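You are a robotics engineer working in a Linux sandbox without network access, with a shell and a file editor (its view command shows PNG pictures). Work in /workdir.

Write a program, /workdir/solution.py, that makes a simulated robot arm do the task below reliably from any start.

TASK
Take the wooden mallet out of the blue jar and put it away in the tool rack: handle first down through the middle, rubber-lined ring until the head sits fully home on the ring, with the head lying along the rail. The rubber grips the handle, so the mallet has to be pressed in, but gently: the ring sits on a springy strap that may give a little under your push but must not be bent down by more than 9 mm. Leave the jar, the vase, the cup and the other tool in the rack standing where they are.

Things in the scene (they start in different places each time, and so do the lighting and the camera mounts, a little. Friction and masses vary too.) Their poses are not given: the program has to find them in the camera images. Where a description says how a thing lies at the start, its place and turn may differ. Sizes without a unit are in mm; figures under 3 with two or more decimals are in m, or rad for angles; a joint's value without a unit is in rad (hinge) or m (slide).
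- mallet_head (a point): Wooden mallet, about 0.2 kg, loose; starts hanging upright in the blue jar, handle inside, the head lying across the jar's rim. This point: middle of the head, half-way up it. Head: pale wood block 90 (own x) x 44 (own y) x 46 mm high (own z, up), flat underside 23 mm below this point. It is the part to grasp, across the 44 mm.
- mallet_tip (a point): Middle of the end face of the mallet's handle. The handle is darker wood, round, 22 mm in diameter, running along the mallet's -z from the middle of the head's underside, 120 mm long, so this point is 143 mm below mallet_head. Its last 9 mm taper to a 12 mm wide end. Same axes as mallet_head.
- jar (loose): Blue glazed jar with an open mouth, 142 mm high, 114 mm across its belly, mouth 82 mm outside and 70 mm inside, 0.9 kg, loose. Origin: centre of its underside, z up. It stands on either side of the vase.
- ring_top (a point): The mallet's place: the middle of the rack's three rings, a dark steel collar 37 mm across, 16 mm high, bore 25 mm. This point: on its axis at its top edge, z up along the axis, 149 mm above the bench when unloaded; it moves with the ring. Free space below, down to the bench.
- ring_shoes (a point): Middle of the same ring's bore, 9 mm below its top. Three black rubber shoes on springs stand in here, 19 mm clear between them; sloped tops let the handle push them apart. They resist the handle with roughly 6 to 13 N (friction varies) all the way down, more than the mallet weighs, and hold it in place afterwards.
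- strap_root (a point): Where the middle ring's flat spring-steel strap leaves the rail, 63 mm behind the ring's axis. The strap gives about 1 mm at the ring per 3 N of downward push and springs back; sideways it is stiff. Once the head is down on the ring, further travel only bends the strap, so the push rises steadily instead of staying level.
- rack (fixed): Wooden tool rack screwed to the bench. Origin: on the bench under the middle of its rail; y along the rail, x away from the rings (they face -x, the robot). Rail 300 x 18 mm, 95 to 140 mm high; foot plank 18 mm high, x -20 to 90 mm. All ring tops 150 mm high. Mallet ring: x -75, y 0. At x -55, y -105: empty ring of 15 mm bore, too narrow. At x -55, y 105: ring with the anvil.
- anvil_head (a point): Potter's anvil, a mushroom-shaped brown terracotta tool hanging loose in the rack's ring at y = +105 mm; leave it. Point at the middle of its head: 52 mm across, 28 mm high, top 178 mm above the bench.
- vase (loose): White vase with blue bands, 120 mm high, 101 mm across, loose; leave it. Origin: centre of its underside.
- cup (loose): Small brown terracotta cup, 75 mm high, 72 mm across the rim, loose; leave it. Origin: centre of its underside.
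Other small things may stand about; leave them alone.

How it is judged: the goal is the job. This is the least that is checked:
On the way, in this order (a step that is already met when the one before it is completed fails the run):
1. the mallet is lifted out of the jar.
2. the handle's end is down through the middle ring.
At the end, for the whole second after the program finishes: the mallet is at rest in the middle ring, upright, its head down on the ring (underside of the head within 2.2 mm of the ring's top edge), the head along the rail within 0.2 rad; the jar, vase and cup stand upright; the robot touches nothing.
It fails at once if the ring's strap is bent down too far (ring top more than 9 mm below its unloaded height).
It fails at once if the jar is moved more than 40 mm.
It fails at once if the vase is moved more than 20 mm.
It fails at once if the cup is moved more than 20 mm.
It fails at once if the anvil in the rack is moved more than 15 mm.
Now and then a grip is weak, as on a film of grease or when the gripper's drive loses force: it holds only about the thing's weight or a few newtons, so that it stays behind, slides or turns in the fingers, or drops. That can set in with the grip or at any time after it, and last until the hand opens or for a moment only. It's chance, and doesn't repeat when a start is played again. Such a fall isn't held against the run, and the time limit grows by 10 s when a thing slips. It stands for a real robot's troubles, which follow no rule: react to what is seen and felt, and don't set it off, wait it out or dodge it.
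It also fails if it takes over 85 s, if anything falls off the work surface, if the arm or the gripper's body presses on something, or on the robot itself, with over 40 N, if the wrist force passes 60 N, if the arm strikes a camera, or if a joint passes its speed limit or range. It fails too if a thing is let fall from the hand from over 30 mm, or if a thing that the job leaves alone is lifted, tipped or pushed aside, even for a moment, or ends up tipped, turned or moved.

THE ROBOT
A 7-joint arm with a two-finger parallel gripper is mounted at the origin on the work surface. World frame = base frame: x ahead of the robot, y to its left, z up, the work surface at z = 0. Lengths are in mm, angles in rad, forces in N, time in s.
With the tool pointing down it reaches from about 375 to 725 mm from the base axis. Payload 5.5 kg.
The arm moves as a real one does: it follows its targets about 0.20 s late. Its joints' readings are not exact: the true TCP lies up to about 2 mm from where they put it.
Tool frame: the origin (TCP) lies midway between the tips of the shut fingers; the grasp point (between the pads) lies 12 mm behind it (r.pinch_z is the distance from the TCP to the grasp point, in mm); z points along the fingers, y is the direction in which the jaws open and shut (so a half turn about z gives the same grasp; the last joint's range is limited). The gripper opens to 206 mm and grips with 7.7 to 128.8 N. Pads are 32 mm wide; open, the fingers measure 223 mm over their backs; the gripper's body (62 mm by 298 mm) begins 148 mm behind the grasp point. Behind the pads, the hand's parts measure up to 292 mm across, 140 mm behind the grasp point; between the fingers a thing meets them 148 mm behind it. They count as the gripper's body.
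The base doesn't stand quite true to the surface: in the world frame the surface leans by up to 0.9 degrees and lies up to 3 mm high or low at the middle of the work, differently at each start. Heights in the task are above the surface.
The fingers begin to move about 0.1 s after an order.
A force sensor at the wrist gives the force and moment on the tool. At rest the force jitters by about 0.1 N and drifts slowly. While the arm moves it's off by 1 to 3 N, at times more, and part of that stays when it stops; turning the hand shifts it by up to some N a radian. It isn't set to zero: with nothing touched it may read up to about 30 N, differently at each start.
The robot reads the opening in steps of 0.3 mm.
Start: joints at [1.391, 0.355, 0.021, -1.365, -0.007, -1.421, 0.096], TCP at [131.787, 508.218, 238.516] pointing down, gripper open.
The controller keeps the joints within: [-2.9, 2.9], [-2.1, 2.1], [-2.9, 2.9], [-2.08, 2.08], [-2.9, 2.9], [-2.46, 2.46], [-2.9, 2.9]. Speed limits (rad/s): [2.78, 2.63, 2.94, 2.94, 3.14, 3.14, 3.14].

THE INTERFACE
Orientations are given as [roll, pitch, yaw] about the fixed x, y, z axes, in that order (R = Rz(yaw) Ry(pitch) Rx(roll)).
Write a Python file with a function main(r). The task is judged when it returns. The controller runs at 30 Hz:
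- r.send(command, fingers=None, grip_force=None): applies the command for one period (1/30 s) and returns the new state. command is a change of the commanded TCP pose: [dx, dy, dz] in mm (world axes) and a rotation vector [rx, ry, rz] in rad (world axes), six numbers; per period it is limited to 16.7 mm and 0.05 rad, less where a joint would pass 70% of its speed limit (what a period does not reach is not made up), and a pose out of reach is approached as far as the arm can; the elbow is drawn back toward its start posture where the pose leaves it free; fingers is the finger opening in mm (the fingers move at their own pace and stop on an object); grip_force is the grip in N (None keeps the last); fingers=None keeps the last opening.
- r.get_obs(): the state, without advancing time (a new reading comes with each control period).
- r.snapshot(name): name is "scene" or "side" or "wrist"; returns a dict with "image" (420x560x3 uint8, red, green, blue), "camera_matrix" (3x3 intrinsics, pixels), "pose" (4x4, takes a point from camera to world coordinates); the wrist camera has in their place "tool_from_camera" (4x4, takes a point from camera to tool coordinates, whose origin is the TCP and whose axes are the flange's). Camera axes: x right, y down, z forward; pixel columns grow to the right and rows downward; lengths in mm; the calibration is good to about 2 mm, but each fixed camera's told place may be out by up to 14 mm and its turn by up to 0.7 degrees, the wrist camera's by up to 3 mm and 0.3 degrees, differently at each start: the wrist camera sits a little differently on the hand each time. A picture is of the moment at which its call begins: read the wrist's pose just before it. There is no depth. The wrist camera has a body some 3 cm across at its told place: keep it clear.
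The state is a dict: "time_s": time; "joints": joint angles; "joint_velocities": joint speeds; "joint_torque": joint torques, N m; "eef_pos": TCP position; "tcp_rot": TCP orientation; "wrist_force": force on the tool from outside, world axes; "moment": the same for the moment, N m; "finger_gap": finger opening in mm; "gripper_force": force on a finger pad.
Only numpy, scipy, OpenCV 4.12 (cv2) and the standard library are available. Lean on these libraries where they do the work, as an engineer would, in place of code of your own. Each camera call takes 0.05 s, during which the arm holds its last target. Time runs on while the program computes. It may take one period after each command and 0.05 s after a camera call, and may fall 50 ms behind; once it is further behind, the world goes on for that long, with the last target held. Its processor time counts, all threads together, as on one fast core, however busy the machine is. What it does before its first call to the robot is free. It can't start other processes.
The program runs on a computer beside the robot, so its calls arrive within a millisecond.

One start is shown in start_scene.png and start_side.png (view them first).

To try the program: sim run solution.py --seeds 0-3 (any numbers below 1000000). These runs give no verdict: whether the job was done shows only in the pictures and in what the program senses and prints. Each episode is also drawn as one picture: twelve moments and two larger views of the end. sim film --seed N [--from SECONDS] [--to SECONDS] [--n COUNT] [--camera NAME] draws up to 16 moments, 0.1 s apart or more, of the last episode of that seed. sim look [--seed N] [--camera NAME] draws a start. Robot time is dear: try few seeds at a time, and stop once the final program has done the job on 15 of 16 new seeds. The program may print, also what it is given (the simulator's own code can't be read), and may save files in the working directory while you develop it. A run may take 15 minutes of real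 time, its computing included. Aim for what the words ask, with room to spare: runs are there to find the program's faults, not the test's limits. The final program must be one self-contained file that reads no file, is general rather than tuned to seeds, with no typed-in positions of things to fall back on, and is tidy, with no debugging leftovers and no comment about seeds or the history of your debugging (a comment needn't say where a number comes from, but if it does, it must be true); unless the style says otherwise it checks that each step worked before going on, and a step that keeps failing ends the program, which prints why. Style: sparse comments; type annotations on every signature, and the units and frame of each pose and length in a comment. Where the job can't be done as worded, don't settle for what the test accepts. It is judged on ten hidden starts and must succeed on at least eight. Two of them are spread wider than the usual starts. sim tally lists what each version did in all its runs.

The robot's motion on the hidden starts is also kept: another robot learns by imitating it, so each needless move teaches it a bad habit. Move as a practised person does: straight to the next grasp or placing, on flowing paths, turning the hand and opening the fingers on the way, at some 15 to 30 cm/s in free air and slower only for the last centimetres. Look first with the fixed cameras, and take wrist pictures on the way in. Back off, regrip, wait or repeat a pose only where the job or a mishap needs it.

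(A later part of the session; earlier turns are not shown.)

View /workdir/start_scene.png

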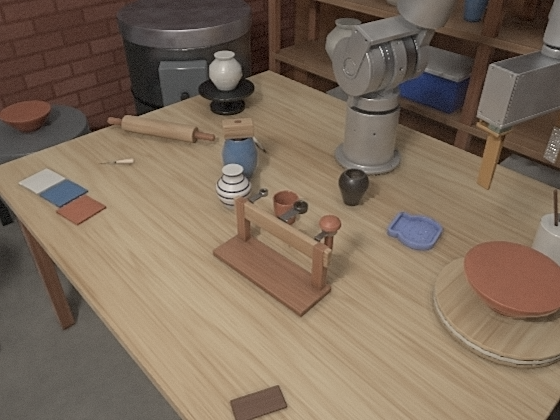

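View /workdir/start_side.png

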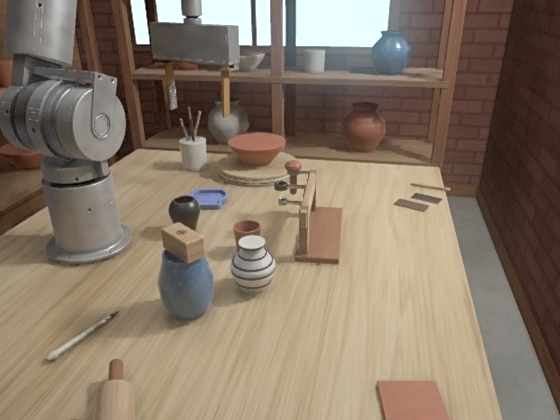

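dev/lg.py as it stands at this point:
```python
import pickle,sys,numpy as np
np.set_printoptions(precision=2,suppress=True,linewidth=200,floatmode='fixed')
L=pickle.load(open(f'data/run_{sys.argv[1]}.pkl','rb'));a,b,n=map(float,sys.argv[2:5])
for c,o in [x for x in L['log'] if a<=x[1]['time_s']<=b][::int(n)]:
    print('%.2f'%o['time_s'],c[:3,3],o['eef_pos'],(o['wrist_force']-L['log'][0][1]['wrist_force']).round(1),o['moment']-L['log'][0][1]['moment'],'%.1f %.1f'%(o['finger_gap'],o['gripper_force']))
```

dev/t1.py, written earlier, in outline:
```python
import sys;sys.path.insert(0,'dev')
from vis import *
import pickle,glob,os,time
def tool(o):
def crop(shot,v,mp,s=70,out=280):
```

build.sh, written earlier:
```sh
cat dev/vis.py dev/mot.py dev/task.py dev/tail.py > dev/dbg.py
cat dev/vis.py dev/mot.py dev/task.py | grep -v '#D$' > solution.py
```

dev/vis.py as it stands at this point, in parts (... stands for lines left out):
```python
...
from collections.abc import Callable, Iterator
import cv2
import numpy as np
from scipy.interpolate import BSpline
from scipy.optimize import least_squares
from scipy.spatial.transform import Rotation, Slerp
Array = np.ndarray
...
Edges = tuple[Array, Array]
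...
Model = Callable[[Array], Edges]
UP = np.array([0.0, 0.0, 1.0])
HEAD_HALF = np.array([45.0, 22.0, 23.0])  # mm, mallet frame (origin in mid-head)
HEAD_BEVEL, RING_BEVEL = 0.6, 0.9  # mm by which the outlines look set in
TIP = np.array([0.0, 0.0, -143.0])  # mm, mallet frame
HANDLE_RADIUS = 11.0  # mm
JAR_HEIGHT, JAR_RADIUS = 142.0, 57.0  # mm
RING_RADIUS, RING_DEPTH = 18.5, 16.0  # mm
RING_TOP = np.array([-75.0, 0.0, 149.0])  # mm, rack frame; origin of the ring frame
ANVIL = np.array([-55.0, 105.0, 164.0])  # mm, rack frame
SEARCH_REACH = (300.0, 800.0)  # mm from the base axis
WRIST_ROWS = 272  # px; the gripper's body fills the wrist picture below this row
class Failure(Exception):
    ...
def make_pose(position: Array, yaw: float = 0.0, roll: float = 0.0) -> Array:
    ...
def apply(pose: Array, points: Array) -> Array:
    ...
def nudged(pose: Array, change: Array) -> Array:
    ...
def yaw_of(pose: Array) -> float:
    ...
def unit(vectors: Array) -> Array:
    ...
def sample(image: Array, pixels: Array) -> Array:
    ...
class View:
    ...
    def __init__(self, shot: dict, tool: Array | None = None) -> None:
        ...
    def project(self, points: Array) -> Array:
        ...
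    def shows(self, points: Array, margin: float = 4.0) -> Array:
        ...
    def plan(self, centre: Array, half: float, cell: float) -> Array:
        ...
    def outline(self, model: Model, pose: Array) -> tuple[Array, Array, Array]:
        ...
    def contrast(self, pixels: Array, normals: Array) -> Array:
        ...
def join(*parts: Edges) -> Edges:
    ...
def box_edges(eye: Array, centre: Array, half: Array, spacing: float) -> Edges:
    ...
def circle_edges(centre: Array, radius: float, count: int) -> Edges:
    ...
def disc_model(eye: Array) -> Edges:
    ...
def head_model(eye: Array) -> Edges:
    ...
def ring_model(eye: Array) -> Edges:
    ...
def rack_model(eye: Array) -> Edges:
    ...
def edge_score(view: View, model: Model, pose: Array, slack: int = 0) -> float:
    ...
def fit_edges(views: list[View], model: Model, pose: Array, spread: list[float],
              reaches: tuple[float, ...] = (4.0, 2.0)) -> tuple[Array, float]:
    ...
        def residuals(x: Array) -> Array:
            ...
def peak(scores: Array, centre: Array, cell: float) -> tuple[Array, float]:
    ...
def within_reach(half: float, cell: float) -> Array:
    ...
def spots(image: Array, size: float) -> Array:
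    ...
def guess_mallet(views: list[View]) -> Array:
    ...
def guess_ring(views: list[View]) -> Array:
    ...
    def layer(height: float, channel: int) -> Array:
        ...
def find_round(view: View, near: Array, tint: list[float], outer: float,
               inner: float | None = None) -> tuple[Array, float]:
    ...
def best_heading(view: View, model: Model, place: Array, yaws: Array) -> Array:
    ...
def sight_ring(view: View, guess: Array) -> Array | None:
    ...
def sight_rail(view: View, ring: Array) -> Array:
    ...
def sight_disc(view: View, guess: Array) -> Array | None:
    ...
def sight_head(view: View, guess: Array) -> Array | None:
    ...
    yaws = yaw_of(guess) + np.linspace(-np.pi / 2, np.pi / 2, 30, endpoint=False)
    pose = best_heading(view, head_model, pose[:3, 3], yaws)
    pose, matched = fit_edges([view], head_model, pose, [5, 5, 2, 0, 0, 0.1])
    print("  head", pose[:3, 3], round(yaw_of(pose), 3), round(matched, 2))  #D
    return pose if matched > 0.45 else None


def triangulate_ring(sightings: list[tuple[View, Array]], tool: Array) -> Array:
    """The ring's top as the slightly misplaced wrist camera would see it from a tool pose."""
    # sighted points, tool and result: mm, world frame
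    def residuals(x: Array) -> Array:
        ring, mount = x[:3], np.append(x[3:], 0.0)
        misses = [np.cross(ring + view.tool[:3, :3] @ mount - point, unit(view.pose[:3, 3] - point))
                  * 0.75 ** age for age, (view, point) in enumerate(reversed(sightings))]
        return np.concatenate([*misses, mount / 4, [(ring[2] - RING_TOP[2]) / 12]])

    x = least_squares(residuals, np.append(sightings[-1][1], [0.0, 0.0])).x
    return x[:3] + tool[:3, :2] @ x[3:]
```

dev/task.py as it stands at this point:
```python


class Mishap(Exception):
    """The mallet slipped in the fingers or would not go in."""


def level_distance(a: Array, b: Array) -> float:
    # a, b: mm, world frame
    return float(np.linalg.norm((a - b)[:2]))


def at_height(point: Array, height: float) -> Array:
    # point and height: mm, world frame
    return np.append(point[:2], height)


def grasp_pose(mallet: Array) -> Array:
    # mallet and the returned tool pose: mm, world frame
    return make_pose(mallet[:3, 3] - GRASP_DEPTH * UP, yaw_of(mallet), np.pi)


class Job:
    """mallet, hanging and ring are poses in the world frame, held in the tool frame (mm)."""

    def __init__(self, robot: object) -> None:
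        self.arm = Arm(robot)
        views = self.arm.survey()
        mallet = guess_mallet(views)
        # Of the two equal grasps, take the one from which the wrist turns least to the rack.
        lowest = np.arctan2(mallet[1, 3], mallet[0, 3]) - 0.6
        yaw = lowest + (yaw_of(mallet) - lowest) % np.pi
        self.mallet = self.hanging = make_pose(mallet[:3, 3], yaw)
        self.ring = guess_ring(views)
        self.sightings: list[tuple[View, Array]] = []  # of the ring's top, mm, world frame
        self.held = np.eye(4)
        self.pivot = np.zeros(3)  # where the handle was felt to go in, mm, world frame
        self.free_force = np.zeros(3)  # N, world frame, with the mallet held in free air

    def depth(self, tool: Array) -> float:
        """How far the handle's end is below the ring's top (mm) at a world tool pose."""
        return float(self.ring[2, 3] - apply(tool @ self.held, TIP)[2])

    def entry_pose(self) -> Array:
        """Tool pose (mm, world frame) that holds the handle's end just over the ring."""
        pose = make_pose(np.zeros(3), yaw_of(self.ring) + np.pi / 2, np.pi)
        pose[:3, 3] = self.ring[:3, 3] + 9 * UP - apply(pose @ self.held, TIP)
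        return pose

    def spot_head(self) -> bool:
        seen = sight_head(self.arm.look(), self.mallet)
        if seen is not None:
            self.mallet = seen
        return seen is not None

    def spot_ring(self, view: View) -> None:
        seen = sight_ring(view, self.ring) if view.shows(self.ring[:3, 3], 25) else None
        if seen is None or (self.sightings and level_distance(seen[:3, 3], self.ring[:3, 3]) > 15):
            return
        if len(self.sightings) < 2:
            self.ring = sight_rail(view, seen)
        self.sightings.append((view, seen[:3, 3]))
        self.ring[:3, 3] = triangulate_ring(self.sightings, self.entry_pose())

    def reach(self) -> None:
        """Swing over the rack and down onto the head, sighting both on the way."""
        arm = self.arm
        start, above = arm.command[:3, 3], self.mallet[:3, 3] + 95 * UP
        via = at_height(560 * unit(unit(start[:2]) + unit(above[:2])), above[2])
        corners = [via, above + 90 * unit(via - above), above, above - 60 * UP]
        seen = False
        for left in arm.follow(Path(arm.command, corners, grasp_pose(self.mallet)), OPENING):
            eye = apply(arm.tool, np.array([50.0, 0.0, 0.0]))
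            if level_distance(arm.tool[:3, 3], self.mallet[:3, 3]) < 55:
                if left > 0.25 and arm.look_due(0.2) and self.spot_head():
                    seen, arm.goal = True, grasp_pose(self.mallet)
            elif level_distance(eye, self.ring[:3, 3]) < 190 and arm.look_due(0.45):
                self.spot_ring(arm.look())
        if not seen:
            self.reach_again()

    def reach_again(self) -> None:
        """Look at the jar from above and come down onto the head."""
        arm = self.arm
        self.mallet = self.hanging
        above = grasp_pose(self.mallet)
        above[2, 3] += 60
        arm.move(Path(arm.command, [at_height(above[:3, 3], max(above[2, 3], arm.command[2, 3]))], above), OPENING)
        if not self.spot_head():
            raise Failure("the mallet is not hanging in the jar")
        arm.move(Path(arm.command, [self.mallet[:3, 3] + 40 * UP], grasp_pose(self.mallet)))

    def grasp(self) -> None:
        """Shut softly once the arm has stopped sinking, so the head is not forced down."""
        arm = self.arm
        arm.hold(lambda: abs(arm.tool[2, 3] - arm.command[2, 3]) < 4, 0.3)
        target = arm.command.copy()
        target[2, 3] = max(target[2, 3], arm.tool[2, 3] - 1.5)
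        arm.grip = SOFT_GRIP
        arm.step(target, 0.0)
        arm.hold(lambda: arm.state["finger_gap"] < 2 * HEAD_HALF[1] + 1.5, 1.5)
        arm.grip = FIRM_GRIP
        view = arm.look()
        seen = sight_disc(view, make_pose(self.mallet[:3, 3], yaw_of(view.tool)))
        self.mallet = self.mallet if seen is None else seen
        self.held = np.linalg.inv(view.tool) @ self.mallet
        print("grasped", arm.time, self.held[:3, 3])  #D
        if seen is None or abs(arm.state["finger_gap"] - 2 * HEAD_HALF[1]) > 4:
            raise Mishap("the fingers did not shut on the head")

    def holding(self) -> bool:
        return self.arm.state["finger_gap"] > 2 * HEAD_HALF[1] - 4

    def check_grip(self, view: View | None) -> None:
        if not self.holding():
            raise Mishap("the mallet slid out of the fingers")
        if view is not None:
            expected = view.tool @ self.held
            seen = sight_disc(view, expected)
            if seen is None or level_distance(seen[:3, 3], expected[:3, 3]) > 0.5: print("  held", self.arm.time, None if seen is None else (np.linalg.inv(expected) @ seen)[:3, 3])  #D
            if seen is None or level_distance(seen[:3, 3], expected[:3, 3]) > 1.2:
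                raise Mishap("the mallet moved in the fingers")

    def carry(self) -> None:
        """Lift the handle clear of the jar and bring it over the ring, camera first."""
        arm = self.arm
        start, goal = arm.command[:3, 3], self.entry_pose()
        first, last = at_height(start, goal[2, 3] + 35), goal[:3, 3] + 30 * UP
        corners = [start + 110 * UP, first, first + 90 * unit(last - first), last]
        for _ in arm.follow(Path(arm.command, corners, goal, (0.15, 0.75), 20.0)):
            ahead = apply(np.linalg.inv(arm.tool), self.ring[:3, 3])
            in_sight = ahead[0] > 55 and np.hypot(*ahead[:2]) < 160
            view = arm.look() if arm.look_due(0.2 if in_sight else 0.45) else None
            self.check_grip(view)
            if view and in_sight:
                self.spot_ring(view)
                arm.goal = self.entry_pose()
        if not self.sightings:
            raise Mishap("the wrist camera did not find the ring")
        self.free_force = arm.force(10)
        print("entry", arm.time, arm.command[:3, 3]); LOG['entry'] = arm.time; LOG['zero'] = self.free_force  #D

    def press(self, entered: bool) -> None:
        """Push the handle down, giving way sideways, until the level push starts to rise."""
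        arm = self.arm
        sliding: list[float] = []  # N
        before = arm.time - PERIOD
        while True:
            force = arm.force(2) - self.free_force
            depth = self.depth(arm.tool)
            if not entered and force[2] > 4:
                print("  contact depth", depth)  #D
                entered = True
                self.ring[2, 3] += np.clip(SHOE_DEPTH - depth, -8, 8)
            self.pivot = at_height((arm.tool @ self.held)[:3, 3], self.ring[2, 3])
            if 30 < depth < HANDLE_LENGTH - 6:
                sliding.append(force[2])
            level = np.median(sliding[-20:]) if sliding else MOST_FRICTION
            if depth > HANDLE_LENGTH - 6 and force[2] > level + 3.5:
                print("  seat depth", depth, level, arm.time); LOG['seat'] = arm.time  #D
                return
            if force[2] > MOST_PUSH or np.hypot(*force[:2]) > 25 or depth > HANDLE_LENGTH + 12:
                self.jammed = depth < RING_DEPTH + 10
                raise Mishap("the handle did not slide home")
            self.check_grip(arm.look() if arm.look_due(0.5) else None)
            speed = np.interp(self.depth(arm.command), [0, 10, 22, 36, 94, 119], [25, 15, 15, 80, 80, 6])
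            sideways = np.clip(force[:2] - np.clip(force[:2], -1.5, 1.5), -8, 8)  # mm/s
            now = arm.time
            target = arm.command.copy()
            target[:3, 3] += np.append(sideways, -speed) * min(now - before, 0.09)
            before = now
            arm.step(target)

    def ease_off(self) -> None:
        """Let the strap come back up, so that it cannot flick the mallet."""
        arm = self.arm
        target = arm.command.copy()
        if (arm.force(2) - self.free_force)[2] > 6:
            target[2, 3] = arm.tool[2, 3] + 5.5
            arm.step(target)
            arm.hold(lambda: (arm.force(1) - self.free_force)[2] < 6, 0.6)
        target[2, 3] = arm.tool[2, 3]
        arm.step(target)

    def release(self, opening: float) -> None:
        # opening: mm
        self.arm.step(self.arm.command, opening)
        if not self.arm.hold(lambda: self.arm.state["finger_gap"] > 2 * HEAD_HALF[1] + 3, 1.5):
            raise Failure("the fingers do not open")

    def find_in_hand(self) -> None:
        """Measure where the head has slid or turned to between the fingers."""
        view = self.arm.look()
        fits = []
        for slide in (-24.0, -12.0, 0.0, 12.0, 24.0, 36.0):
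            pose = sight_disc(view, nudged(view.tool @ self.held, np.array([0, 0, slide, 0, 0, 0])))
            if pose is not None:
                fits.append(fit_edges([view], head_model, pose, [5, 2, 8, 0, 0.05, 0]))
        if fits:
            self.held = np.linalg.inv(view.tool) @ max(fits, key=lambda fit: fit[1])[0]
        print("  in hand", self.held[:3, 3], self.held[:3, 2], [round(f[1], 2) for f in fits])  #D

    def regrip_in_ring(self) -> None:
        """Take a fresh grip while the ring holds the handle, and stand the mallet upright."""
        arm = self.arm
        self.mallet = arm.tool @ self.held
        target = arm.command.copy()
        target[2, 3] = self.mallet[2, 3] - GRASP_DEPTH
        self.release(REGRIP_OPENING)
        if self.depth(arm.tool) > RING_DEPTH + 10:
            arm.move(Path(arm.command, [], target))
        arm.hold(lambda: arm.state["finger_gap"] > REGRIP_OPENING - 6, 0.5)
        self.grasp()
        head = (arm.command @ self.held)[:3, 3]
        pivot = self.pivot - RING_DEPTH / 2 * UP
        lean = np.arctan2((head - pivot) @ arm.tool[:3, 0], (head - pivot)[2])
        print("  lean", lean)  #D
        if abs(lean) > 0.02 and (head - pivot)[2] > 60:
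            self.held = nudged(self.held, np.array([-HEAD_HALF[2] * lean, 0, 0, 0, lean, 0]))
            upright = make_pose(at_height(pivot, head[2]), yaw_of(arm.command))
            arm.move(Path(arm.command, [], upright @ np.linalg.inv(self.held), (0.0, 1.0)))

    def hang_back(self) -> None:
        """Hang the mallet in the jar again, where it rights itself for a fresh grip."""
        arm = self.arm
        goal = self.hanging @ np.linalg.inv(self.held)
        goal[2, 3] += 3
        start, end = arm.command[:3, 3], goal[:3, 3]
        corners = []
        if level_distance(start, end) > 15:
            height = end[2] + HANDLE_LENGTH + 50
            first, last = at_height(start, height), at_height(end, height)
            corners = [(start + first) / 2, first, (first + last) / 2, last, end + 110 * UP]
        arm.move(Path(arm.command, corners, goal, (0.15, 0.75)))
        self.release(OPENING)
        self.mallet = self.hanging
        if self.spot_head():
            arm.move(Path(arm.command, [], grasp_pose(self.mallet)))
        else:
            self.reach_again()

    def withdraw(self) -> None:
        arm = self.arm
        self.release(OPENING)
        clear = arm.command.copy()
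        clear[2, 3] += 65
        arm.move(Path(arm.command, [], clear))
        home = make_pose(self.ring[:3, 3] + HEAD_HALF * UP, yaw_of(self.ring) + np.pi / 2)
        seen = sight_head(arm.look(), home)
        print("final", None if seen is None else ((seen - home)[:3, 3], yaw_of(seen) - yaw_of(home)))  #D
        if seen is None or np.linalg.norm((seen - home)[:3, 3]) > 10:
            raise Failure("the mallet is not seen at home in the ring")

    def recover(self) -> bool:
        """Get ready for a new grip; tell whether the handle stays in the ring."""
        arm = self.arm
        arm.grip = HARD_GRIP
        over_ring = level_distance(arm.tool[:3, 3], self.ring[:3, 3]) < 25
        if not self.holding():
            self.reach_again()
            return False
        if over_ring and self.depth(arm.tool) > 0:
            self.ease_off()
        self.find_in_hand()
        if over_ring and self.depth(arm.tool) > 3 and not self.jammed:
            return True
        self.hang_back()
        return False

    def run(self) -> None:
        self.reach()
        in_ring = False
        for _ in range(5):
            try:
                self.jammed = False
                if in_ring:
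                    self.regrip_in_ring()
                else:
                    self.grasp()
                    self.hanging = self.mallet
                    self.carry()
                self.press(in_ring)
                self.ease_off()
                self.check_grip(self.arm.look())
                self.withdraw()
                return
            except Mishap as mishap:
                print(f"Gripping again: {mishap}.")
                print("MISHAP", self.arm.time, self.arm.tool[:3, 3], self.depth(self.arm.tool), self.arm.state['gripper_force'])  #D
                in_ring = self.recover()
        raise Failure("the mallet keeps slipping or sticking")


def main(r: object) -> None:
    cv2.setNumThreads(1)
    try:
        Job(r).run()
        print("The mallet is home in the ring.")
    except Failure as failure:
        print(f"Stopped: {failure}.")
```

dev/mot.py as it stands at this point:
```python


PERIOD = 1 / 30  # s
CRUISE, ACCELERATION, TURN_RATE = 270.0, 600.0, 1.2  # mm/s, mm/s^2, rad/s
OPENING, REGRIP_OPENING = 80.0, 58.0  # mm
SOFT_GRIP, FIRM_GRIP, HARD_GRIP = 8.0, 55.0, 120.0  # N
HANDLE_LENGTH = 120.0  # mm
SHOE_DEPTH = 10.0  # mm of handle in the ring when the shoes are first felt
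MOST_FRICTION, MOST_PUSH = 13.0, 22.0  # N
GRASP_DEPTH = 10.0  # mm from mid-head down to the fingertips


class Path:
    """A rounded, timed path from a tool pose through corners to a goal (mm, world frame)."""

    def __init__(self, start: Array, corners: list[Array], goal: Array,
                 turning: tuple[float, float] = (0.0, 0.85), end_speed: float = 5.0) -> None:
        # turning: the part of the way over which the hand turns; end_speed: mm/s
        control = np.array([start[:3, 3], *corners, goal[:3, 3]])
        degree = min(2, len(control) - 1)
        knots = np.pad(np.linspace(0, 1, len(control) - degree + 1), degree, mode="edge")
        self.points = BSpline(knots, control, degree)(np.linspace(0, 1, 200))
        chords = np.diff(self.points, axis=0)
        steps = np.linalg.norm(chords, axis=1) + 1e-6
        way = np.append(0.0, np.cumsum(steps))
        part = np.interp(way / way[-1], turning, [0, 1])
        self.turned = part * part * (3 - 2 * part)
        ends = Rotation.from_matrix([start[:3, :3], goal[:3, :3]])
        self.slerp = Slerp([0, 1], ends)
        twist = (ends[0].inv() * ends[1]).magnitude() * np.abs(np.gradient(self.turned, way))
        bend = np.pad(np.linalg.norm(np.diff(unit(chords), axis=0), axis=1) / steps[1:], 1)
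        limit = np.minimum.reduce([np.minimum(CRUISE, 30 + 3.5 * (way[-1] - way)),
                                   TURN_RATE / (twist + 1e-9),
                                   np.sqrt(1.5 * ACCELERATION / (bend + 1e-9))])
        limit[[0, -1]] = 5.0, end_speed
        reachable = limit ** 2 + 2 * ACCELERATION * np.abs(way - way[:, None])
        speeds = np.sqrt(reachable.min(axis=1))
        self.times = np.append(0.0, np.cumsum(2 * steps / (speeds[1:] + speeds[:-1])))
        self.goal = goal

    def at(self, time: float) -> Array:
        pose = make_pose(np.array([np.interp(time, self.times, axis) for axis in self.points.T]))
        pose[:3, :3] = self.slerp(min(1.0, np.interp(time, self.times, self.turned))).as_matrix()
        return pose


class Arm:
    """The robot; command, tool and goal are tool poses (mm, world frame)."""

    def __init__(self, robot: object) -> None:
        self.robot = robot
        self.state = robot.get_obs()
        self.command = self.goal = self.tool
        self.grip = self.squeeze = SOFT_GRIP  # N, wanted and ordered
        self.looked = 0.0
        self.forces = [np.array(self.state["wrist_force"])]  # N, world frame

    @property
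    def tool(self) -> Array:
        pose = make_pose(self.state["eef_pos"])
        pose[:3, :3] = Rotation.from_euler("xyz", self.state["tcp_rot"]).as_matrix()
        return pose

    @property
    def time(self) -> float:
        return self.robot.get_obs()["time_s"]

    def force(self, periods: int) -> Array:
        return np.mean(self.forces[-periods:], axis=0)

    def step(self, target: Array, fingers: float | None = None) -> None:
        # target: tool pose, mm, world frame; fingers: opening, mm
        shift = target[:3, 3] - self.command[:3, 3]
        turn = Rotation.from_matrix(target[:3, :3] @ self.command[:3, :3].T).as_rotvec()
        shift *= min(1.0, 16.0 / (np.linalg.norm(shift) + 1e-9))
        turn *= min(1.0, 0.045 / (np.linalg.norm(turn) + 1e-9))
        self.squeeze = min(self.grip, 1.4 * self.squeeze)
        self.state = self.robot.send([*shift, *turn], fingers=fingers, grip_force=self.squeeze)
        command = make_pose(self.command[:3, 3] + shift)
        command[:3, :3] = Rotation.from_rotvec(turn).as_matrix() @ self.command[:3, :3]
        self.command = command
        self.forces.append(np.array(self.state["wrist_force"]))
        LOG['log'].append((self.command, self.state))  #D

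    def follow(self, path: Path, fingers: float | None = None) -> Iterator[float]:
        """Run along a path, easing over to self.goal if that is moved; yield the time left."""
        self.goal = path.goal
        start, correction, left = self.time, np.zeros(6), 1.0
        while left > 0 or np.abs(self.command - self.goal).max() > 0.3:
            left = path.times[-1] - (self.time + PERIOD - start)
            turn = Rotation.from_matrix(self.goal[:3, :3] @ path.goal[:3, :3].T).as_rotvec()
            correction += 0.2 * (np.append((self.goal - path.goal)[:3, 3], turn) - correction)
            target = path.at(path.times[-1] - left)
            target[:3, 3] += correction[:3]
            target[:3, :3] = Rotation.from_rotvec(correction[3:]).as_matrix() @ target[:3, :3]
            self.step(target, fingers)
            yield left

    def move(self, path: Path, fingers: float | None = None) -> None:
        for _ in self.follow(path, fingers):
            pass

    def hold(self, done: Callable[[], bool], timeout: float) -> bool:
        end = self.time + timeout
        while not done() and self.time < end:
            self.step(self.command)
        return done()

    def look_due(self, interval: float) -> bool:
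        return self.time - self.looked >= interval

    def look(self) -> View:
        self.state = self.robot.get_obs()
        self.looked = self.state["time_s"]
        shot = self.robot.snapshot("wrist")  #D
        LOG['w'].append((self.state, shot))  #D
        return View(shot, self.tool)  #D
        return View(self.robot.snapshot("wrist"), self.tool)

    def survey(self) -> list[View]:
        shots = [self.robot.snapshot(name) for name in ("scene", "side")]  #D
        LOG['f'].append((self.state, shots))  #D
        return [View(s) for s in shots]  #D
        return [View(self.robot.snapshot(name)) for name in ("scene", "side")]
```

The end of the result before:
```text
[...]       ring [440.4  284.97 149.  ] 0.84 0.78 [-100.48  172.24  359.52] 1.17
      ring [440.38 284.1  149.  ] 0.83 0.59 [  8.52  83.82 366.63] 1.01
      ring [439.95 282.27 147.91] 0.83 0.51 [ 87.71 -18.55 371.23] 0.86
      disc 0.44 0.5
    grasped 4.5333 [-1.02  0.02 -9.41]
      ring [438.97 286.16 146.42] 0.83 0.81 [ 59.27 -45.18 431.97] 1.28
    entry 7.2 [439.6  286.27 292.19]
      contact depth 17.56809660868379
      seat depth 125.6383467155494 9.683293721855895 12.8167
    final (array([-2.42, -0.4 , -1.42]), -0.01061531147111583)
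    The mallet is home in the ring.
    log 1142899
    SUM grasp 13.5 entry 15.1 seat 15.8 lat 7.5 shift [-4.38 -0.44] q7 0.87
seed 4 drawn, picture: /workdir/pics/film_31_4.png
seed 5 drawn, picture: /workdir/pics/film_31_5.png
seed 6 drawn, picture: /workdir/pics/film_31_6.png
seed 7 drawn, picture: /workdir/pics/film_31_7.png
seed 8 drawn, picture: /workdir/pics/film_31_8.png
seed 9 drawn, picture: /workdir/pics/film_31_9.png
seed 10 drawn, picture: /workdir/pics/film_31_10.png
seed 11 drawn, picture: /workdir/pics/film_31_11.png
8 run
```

```bash
cd /workdir; grep -e '  head' -e ^seed data/out.txt | head -48; python3 dev/lg.py 1142463 7.7 9 2; python3 - <<'E'
s=open('dev/vis.py').read()
s=s.replace("def triangulate_ring(sightings: list[tuple[View, Array]], tool: Array) -> Array:","def triangulate_ring(sightings: list[tuple[View, Array]], tool: Array, askew: float | None) -> Array:")
s=s.replace("    # sighted points, tool and result: mm, world frame\n","    # sighted points, tool and result: mm, world frame\n    # askew: where the camera sees the jaws' middle, if known, mm along the tool's y\n")
s=s.replace("        return np.concatenate([*misses, mount / 4, [(ring[2] - RING_TOP[2]) / 12]])","        priors = [(ring[2] - RING_TOP[2]) / 12, 0.0 if askew is None else mount[1] - askew]\n        return np.concatenate([*misses, mount / 4, priors])")
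open('dev/vis.py','w').write(s)
s=open('dev/task.py').read()
s=s.replace("        self.ring[:3, 3] = triangulate_ring(self.sightings, self.entry_pose())","        askew = self.held[1, 3] if self.arm.state[\"finger_gap\"] < REGRIP_OPENING else None\n        self.ring[:3, 3] = triangulate_ring(self.sightings, self.entry_pose(), askew)")
s=s.replace("            view = arm.look() if arm.look_due(0.2 if in_sight else 0.45) else None","            interval = np.interp(ahead[0], [75, 90], [0.11, 0.3]) if in_sight else 0.4\n            view = arm.look() if arm.look_due(interval) else None")
s=s.replace("            sideways = np","            speed = min(speed, np.interp(force[2], [14, 16, 19], [80, 15, 6]))\n            sideways = np")
open('dev/task.py','w').write(s)
s=open('dev/mot.py').read().replace("13.0, 22.0","13.0, 23.0");open('dev/mot.py','w').write(s)
E
cat > dev/fault.py <<'E'

class Faulty:
    def __init__(s, r, mode): s.r=r; s.mode=mode; s.state=0; s.f=None; s.t0=None; s.high=False; s.n=0
    def get_obs(s): return s.r.get_obs()
    def snapshot(s,n): return s.r.snapshot(n)
    def send(s,c,fingers=None,grip_force=None):
        o=s.r.get_obs(); z=o['eef_pos'][2]
        if fingers is not None: s.f=fingers
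        shut=s.f==0
        if shut and z>300: s.high=True
        trig={'jar':shut and z>175,'entry':s.high and z<285,'deep':s.high and z<225,'carry':s.high and z>318,'late':s.high and z<180}[s.mode]
        if s.state==0 and trig: s.state=1; print('FAULT',s.mode,o['time_s'])
        if s.state==1 and not shut: s.state=2
        f=s.f
        if s.state==1:
            s.n+=1
            if s.mode=='jar' and s.n<8: f=47
            if s.mode=='carry' and s.n<2: f=44.5
            if s.mode=='entry': grip_force=7.7
            if s.mode in('deep','late'): f=44.6
        return s.r.send(c,fingers=f,grip_force=grip_force)
_m2=main
def main(r): _m2(Faulty(r,MODE))
E
cat > dev/f.sh <<'E'
(cat dev/dbg.py dev/fault.py; echo "MODE='$1'") > dev/dbgf.py; sim run dev/dbgf.py --seeds $2 | grep -v -e ' rail' -e printed -e '  jar' -e ' rack' -e '  ring'
E
sh dev/build.sh; sh dev/f.sh jar 12; sh dev/f.sh entry 9; sh dev/f.sh deep 14; sh dev/f.sh carry 15
```

```text
seed 4: ran (15.55 s, 0.17 s of it while the program computed)
      head [ 419.72 -238.49  168.91] 1.564 0.91
      head [ 419.26 -238.8   167.13] 1.562 0.86
      head [ 419.45 -238.53  166.85] 1.543 0.83
      head [511.46 158.88 172.7 ] 1.342 0.76
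seed 5: ran (16.04 s, 0.16 s of it while the program computed)
      head [ 569.57 -249.73  159.19] 1.059 0.81
      head [ 569.77 -250.11  158.07] 1.055 0.81
      head [ 569.56 -250.26  155.97] 1.051 0.76
      head [622.56  72.44 166.19] 1.401 0.75
seed 6: ran (16.1 s, 0.17 s of it while the program computed)
      head [ 557.07 -211.55  169.26] -0.361 0.48
      head [ 600.22 -236.08  168.47] 0.29 0.76
      head [ 599.08 -237.6   158.88] 0.254 0.78
      head [572.88  88.62 168.99] 1.514 0.81
seed 7: ran (15.54 s, 0.17 s of it while the program computed)
      head [ 644.78 -257.01  166.5 ] 0.095 0.73
      head [ 644.34 -256.74  164.86] 0.119 0.78
      head [ 644.17 -257.    164.69] 0.09 0.78
      head [555.12 143.2  176.7 ] 1.41 0.81
seed 8: ran (16.62 s, 0.17 s of it while the program computed)
      head [ 585.69 -238.79  170.25] 1.33 0.83
      head [ 586.27 -240.44  159.2 ] 1.334 0.8
      head [ 586.11 -240.33  158.3 ] 1.348 0.73
      head [535.83 251.42 168.14] 1.731 0.81
seed 9: ran (14.24 s, 0.14 s of it while the program computed)
      head [472.7  -50.32 166.76] 1.433 0.9
      head [472.67 -49.94 166.79] 1.432 0.88
      head [549.62 136.53 170.81] 1.74 0.86
seed 10: ran (14.61 s, 0.23 s of it while the program computed)
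      head [ 499.16 -174.96  169.67] 0.875 0.75
      head [ 499.61 -176.85  165.88] 0.86 0.86
      head [ 499.45 -177.16  164.01] 0.86 0.86
      head [500.23  65.1  170.62] 1.356 0.91
seed 11: ran (15.68 s, 0.15 s of it while the program computed)
      head [555.11 -47.73 157.72] 0.688 0.78
      head [554.31 -46.25 157.48] 0.67 0.84
      head [437.25 284.87 163.68] 1.277 0.89
seed 4 drawn, picture: /workdir/pics/film_31_4.png
seed 5 drawn, picture: /workdir/pics/film_31_5.png
seed 6 drawn, picture: /workdir/pics/film_31_6.png
seed 7 drawn, picture: /workdir/pics/film_31_7.png
seed 8 drawn, picture: /workdir/pics/film_31_8.png
seed 9 drawn, picture: /workdir/pics/film_31_9.png
seed 10 drawn, picture: /workdir/pics/film_31_10.png
seed 11 drawn, picture: /workdir/pics/film_31_11.png
7.72 [546.86 138.97 271.19] [547.26 139.29 274.61] [ 0.80  0.70 -0.40] [ 0.07 -0.28 -0.07] 43.7 54.9
7.79 [546.86 138.97 270.19] [547.36 139.32 273.66] [1.00 0.70 0.50] [ 0.08 -0.29 -0.06] 43.7 54.9
7.86 [546.86 138.97 269.19] [547.45 139.39 272.74] [1.50 1.20 0.70] [ 0.23 -0.46 -0.04] 43.7 54.9
7.97 [546.86 138.97 267.44] [547.46 139.50 271.16] [1.60 1.80 4.50] [ 0.36 -0.55 -0.05] 43.7 54.9
8.04 [546.86 138.97 266.44] [547.47 139.52 270.29] [1.30 1.50 6.40] [ 0.37 -0.36 -0.05] 43.7 54.9
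8.11 [546.86 138.97 265.44] [547.47 139.51 269.36] [0.40 1.60 8.80] [ 0.41 -0.21 -0.06] 43.7 54.9
8.18 [546.86 138.97 264.44] [547.48 139.51 268.42] [ 0.20  1.60 11.00] [ 0.44 -0.06 -0.06] 43.7 54.9
8.24 [546.86 138.97 263.44] [547.48 139.49 267.54] [ 0.30  1.80 13.10] [ 0.44  0.12 -0.04] 43.7 54.9
8.31 [546.86 138.97 262.44] [547.48 139.47 266.66] [-0.50  1.60 15.10] [ 0.41  0.29 -0.06] 43.7 55.0
8.38 [546.86 138.97 261.44] [547.49 139.43 265.79] [-1.00  1.20 16.30] [ 0.38  0.45 -0.06] 43.7 55.0
8.49 [546.84 138.97 259.69] [547.48 139.36 264.24] [-1.10  1.20 16.30] [ 0.35  0.47 -0.05] 43.7 55.0
8.56 [546.82 138.97 258.62] [547.51 139.40 263.08] [0.60 0.60 4.30] [ 0.09 -0.23 -0.08] 43.7 54.9
8.62 [546.82 138.97 257.23] [547.48 139.40 261.65] [1.10 1.40 7.20] [ 0.29 -0.49 -0.05] 43.7 54.9
8.69 [546.82 138.97 255.37] [547.50 139.39 260.43] [0.80 1.70 9.40] [ 0.29 -0.27 -0.05] 43.7 54.9
8.76 [546.82 138.97 252.89] [547.52 139.40 259.27] [-0.10  1.50 10.30] [ 0.24 -0.02 -0.06] 43.7 54.9
8.82 [546.82 138.97 249.58] [547.61 139.43 257.80] [-0.10  0.90 10.30] [ 0.20  0.09 -0.06] 43.7 54.9
8.89 [546.82 138.97 245.17] [547.73 139.46 255.79] [ 0.80  1.50 10.70] [ 0.19  0.13 -0.05] 43.7 54.9
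seed 12: stopped at 6.77 s: the force at the wrist passed 60 N (6.77 s, 0.15 s of it while the program computed)
  peaks (forces smoothed over 0.04 s; joint_speed as a share of its limit): {'wrist_N': 81.2, 'joint_speed': 0.31}
      head [ 508.23 -170.24  168.24] 2.127 0.92
      head [ 508.28 -170.38  165.25] 2.137 0.85
      head [ 508.33 -170.02  166.25] 2.137 0.87
    grasped 4.9667 [-2.2  -1.31 -8.89]
    FAULT jar 5.4167
      disc 0.45 0.57
      held 5.8 None
    Gripping again: the mallet moved in the fingers.
    MISHAP 5.8 [ 510.02 -169.04  257.59] 27.769133180107417 0.0
      disc 0.49 0.5
      disc 0.51 0.47
      disc 0.52 0.41
      disc 0.53 0.44
      disc 0.54 0.38
      disc 0.56 0.44
      in hand [-2.2  -1.31 -8.89] [ 0.  0. -1.] []
    log 1170045
seed 12 drawn, picture: /workdir/pics/film_32_12.png
1 run
seed 9: ran (15.02 s, 0.17 s of it while the program computed)
  peaks (forces smoothed over 0.04 s; joint_speed as a share of its limit): {'wrist_N': 17.16, 'joint_speed': 0.22}
      disc 0.49 1.0
      head [472.7  -50.22 167.11] 1.434 0.9
      head [472.63 -50.05 166.48] 1.429 0.88
    grasped 4.4083 [-2.08  0.67 -8.57]
    entry 6.5583 [546.85 139.28 296.55]
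    FAULT entry 7.275
      contact depth 20.190444919303502
      held 8.4583 [-1.06  0.1  -0.  ]
      held 8.975 [-1.06 -0.05 -0.  ]
      held 9.4917 [-1.08 -0.02 -0.  ]
      held 10.0083 [-1.02 -0.02 -0.  ]
      held 10.525 [-1.05 -0.06 -0.  ]
      held 11.0417 [-1.06  0.09 -0.  ]
      held 11.5583 [-1.03  0.12 -0.  ]
      seat depth 123.93026744538591 11.32902580599313 11.9917
      held 12.7083 [-1.    0.25 -0.  ]
      head [549.4  135.9  168.96] 1.758 0.74
    final (array([ 1.3 , -0.98,  0.71]), 0.0183999514700659)
    The mallet is home in the ring.
    log 1142463
    SUM grasp 22.6 entry 19.3 seat 15.9 lat 3.6 shift [-0.55 -0.92] q7 1.57
seed 9 drawn, picture: /workdir/pics/film_33_9.png
1 run
seed 14: ran (17.45 s, 0.15 s of it while the program computed)
  peaks (forces smoothed over 0.04 s; joint_speed as a share of its limit): {'wrist_N': 13.86, 'joint_speed': 0.26}
      head [ 445.21 -158.86  165.35] 1.66 0.95
      head [ 445.03 -159.29  161.98] 1.691 0.73
      head [ 444.97 -159.33  160.55] 1.676 0.68
    grasped 4.8667 [-1.3  -0.76 -8.85]
    entry 7.55 [538.49 185.12 292.95]
      contact depth 17.79963863380837
    FAULT deep 10.5833
      disc 0.55 0.36
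      held 11.1 None
    Gripping again: the mallet moved in the fingers.
    MISHAP 11.1 [537.98 184.72 181.76] 94.38186391045502 0.0
      disc 0.53 0.36
      disc 0.54 0.36
      disc 0.55 0.36
      disc 0.55 0.45
      disc 0.57 0.57
      disc 0.63 0.96
      in hand [ -0.69   0.21 -43.25] [-0.02 -0.   -1.  ] [0.68]
    grasped 12.1333 [ -3.26  -0.92 -10.46]
      lean -0.025628292492230115
      seat depth 122.29458672104707 7.95719098122909 14.8167
      head [539.21 182.11 163.84] 1.793 0.84
    final (array([ 1.03, -1.09, -1.16]), 0.007057725240755319)
    The mallet is home in the ring.
    log 1133530
    SUM grasp 17.8 entry 14.3 seat 12.9 lat 5.3 shift [-0.99  1.08] q7 2.0
seed 14 drawn, picture: /workdir/pics/film_34_14.png
1 run
seed 15: ran (9.62 s, 0.13 s of it while the program computed)
  peaks (forces smoothed over 0.04 s; joint_speed as a share of its limit): {'wrist_N': 4.26, 'joint_speed': 0.33}
      disc 0.73 0.72
      head [ 466.24 -318.56  158.04] -0.995 0.66
      head [ 466.22 -318.31  157.32] -1.01 0.84
      head [ 466.24 -316.87  157.18] -1.013 0.81
    grasped 5.3833 [ 0.2  -3.69 -9.75]
      held 6.2167 [ 1.18  0.1  -0.01]
    FAULT carry 6.55
      held 6.6333 [ 1.14  0.21 -0.01]
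    Gripping again: the mallet slid out of the fingers.
    MISHAP 6.8 [ 474.84 -273.22  329.83] -46.22995508711875 0.0
      disc 0.61 0.53
    Stopped: the mallet is not hanging in the jar.
    log 1144228
seed 15 drawn, picture: /workdir/pics/film_35_15.png
1 run
```

View /workdir/pics/film_35_15.png

```bash
cd /workdir; python3 dev/lg.py 1144228 5.0 6.3 2; cat > dev/t3.py <<'E'
import sys,io,contextlib;sys.path.insert(0,'dev')
from t1 import *
for f in sorted(glob.glob('data/run_*.pkl')):
    L=pickle.load(open(f,'rb'))
    if 'seat' not in L or '1133530' in f: continue
    g=next(o for o,s in L['w'] if o['finger_gap']<46);zs=min((o for c,o in L['log']),key=lambda o:abs(o['time_s']-L['seat']))
    m=make_pose(np.array([*g['eef_pos'][:2],165]),yaw_of(tool(g)));S=[];R=[];Z=[]
    rg=make_pose(np.array([*zs['eef_pos'][:2],149]),yaw_of(tool(zs))-np.pi/2)
    with contextlib.redirect_stdout(io.StringIO()):
      for o,s in L['w']:
        v=View(s,tool(o))
        if o['time_s']<=g['time_s'] and v.shows(m[:3,3]+[0,0,23],20):
            p=sight_disc(v,m)
            if p is not None:
                if o is g: ask=(np.linalg.inv(v.tool)@p)[1,3]
                else: S.append((v,p[:3,3]+[0,0,23]));h=sight_head(v,m);Z.append(0 if h is None else h[2,3])
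        rel=apply(np.linalg.inv(v.tool),rg[:3,3])
        if o['time_s']<L['entry'] and v.shows(rg[:3,3],25) and np.hypot(*rel[:2])<200 and (o['finger_gap']>60 or rel[0]>55):
            p=sight_ring(v,rg)
            if p is not None:R.append((v,p[:3,3]))
    x=least_squares(lambda x:np.concatenate([np.cross(x-p,unit(v.pose[:3,3]-p)) for v,p in S]),S[0][1]).x
    rz=triangulate_ring(R,tool(zs),ask)[2]
    print(f,'ring %.1f  head_implied %.1f tri %.1f'%(rz,rz-3.5-(zs['eef_pos'][2]-g['eef_pos'][2])+23,x[2]-23),np.array(Z))
E
python3 dev/t3.py
```

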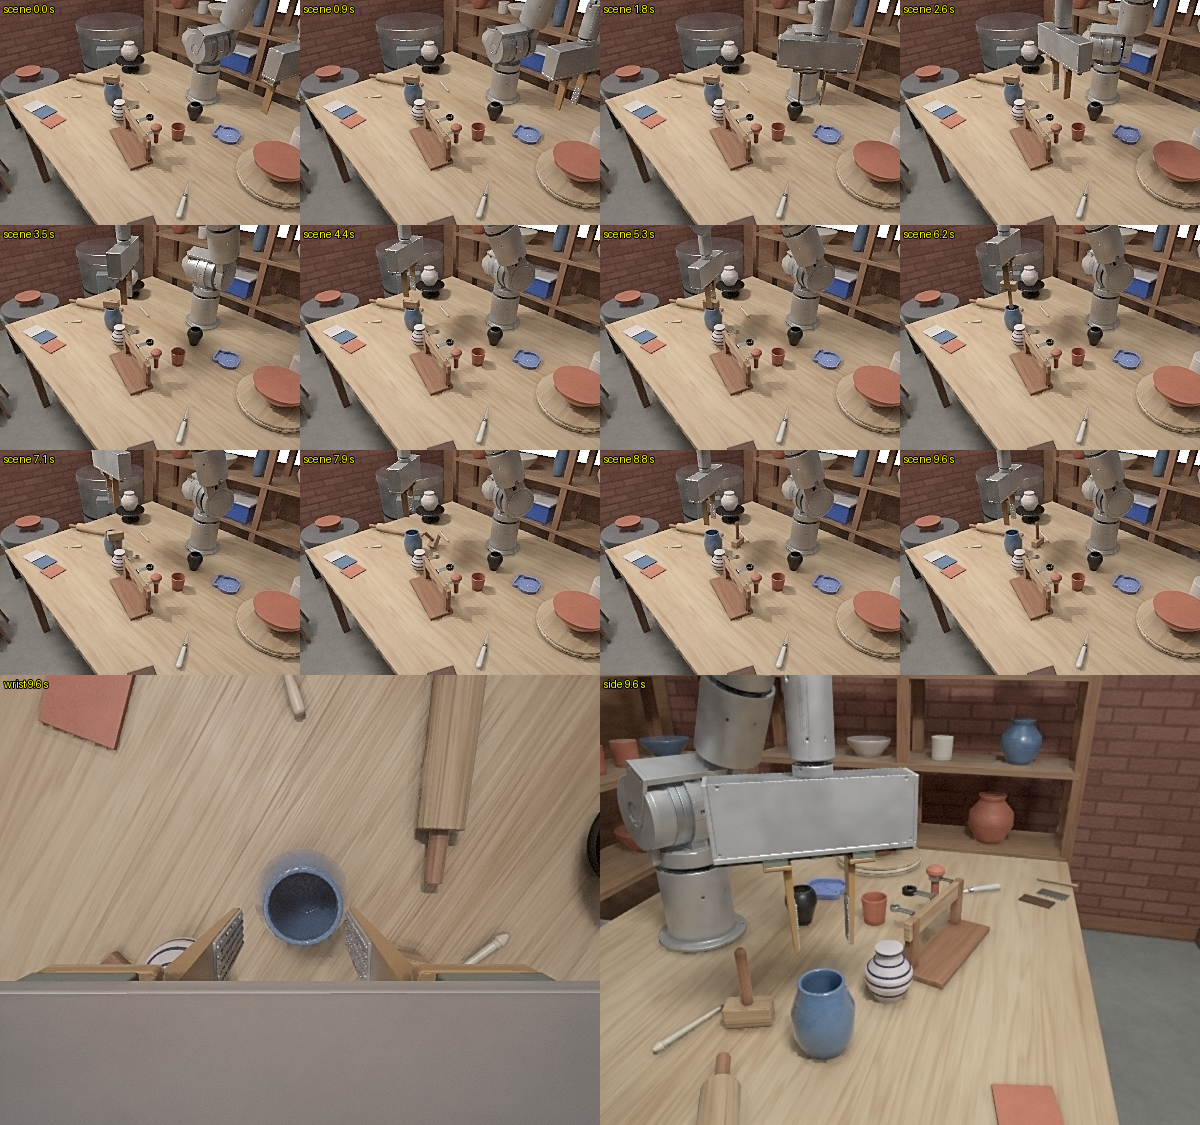

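```text
5.00 [ 466.28 -316.92  147.26] [ 466.24 -317.12  152.35] [ 0.40 -1.90 -0.20] [-0.10 -0.18 -0.23] 80.1 0.0
5.07 [ 466.28 -316.92  149.66] [ 466.33 -316.79  150.17] [-0.00 -2.30  0.40] [-0.08 -0.15 -0.23] 80.1 0.0
5.13 [ 466.28 -316.92  149.66] [ 466.09 -316.65  148.67] [-0.20 -2.30  0.20] [-0.11 -0.16 -0.23] 80.1 0.0
5.20 [ 466.28 -316.92  149.66] [ 465.81 -316.58  147.72] [ 0.10 -2.20 -0.00] [-0.12 -0.14 -0.23] 71.5 0.0
5.27 [ 466.28 -316.92  149.66] [ 465.87 -316.61  147.23] [ 0.10 -2.40 -0.40] [-0.13 -0.14 -0.22] 56.5 0.0
5.33 [ 466.28 -316.92  149.66] [ 465.98 -316.63  147.44] [ 0.10 -2.80 -2.30] [-0.19 -0.16 -0.22] 44.0 8.0
5.45 [ 466.28 -316.92  152.26] [ 466.10 -316.34  148.57] [-0.10 -2.00 -1.90] [-0.10 -0.15 -0.22] 44.0 15.6
5.52 [ 466.28 -316.92  155.84] [ 466.31 -316.49  149.54] [-0.50 -1.80 -2.70] [-0.07 -0.11 -0.23] 44.0 30.7
5.58 [ 466.28 -316.92  162.67] [ 466.95 -317.15  150.98] [-0.10 -2.20 -3.10] [-0.10 -0.14 -0.23] 43.7 54.9
5.65 [ 466.28 -316.92  172.38] [ 466.20 -316.87  152.99] [ 0.80 -2.20 -3.70] [-0.16 -0.24 -0.23] 43.7 54.9
5.72 [ 466.28 -316.92  184.69] [ 464.06 -315.39  157.26] [-1.10 -2.70 -3.80] [-0.04 -0.06 -0.23] 43.7 54.9
5.83 [ 466.28 -316.92  207.86] [ 464.76 -315.46  172.65] [-1.30 -2.60 -1.80] [-0.09 -0.11 -0.24] 44.0 17.6
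5.90 [ 466.28 -316.92  230.65] [ 466.31 -316.27  183.61] [ 1.10 -2.30 -4.50] [-0.20 -0.33 -0.23] 43.7 55.0
5.97 [ 466.28 -316.92  248.63] [ 465.40 -315.74  197.22] [ 0.10 -1.10 -5.40] [-0.06 -0.09 -0.22] 43.7 55.0
6.03 [ 466.28 -316.92  266.64] [ 465.31 -315.73  214.04] [-0.70 -0.00 -2.50] [-0.07 -0.10 -0.23] 43.7 55.0
6.10 [ 466.28 -316.92  283.44] [ 466.45 -316.46  232.53] [-0.70 -1.70 -3.30] [-0.11 -0.17 -0.25] 43.7 55.0
6.17 [ 466.30 -316.76  297.56] [ 467.50 -317.11  251.13] [ 0.20 -3.20 -0.40] [-0.11 -0.17 -0.23] 43.7 55.0
6.28 [ 467.37 -309.94  315.13] [ 469.32 -317.73  279.91] [ 1.40 -2.90  0.50] [-0.19 -0.24 -0.24] 43.7 55.0
data/run_1134605.pkl ring 152.6  head_implied 163.1 tri 167.0 [165.7  164.28 165.42]
data/run_1142463.pkl ring 146.8  head_implied 168.5 tri 208.0 [167.16 165.96]
data/run_1142899.pkl ring 149.5  head_implied 167.0 tri 190.7 [157.63 157.31]
data/run_1144317.pkl ring 149.7  head_implied 161.4 tri 164.0 [165.02 163.24]
data/run_1175937.pkl ring 148.5  head_implied 164.0 tri 177.4 [170.69 159.52 159.89]
data/run_1180705.pkl ring 152.0  head_implied 166.3 tri 321.4 [164.75 165.81 165.64]
data/run_1183732.pkl ring 147.3  head_implied 158.7 tri 162.9 [159.48 158.24 155.66]
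data/run_1186725.pkl ring 149.5  head_implied 163.1 tri 163.6 [167.25 165.33 164.09]
data/run_1187208.pkl ring 148.9  head_implied 165.9 tri 170.4 [168.33 166.3  166.17]
```

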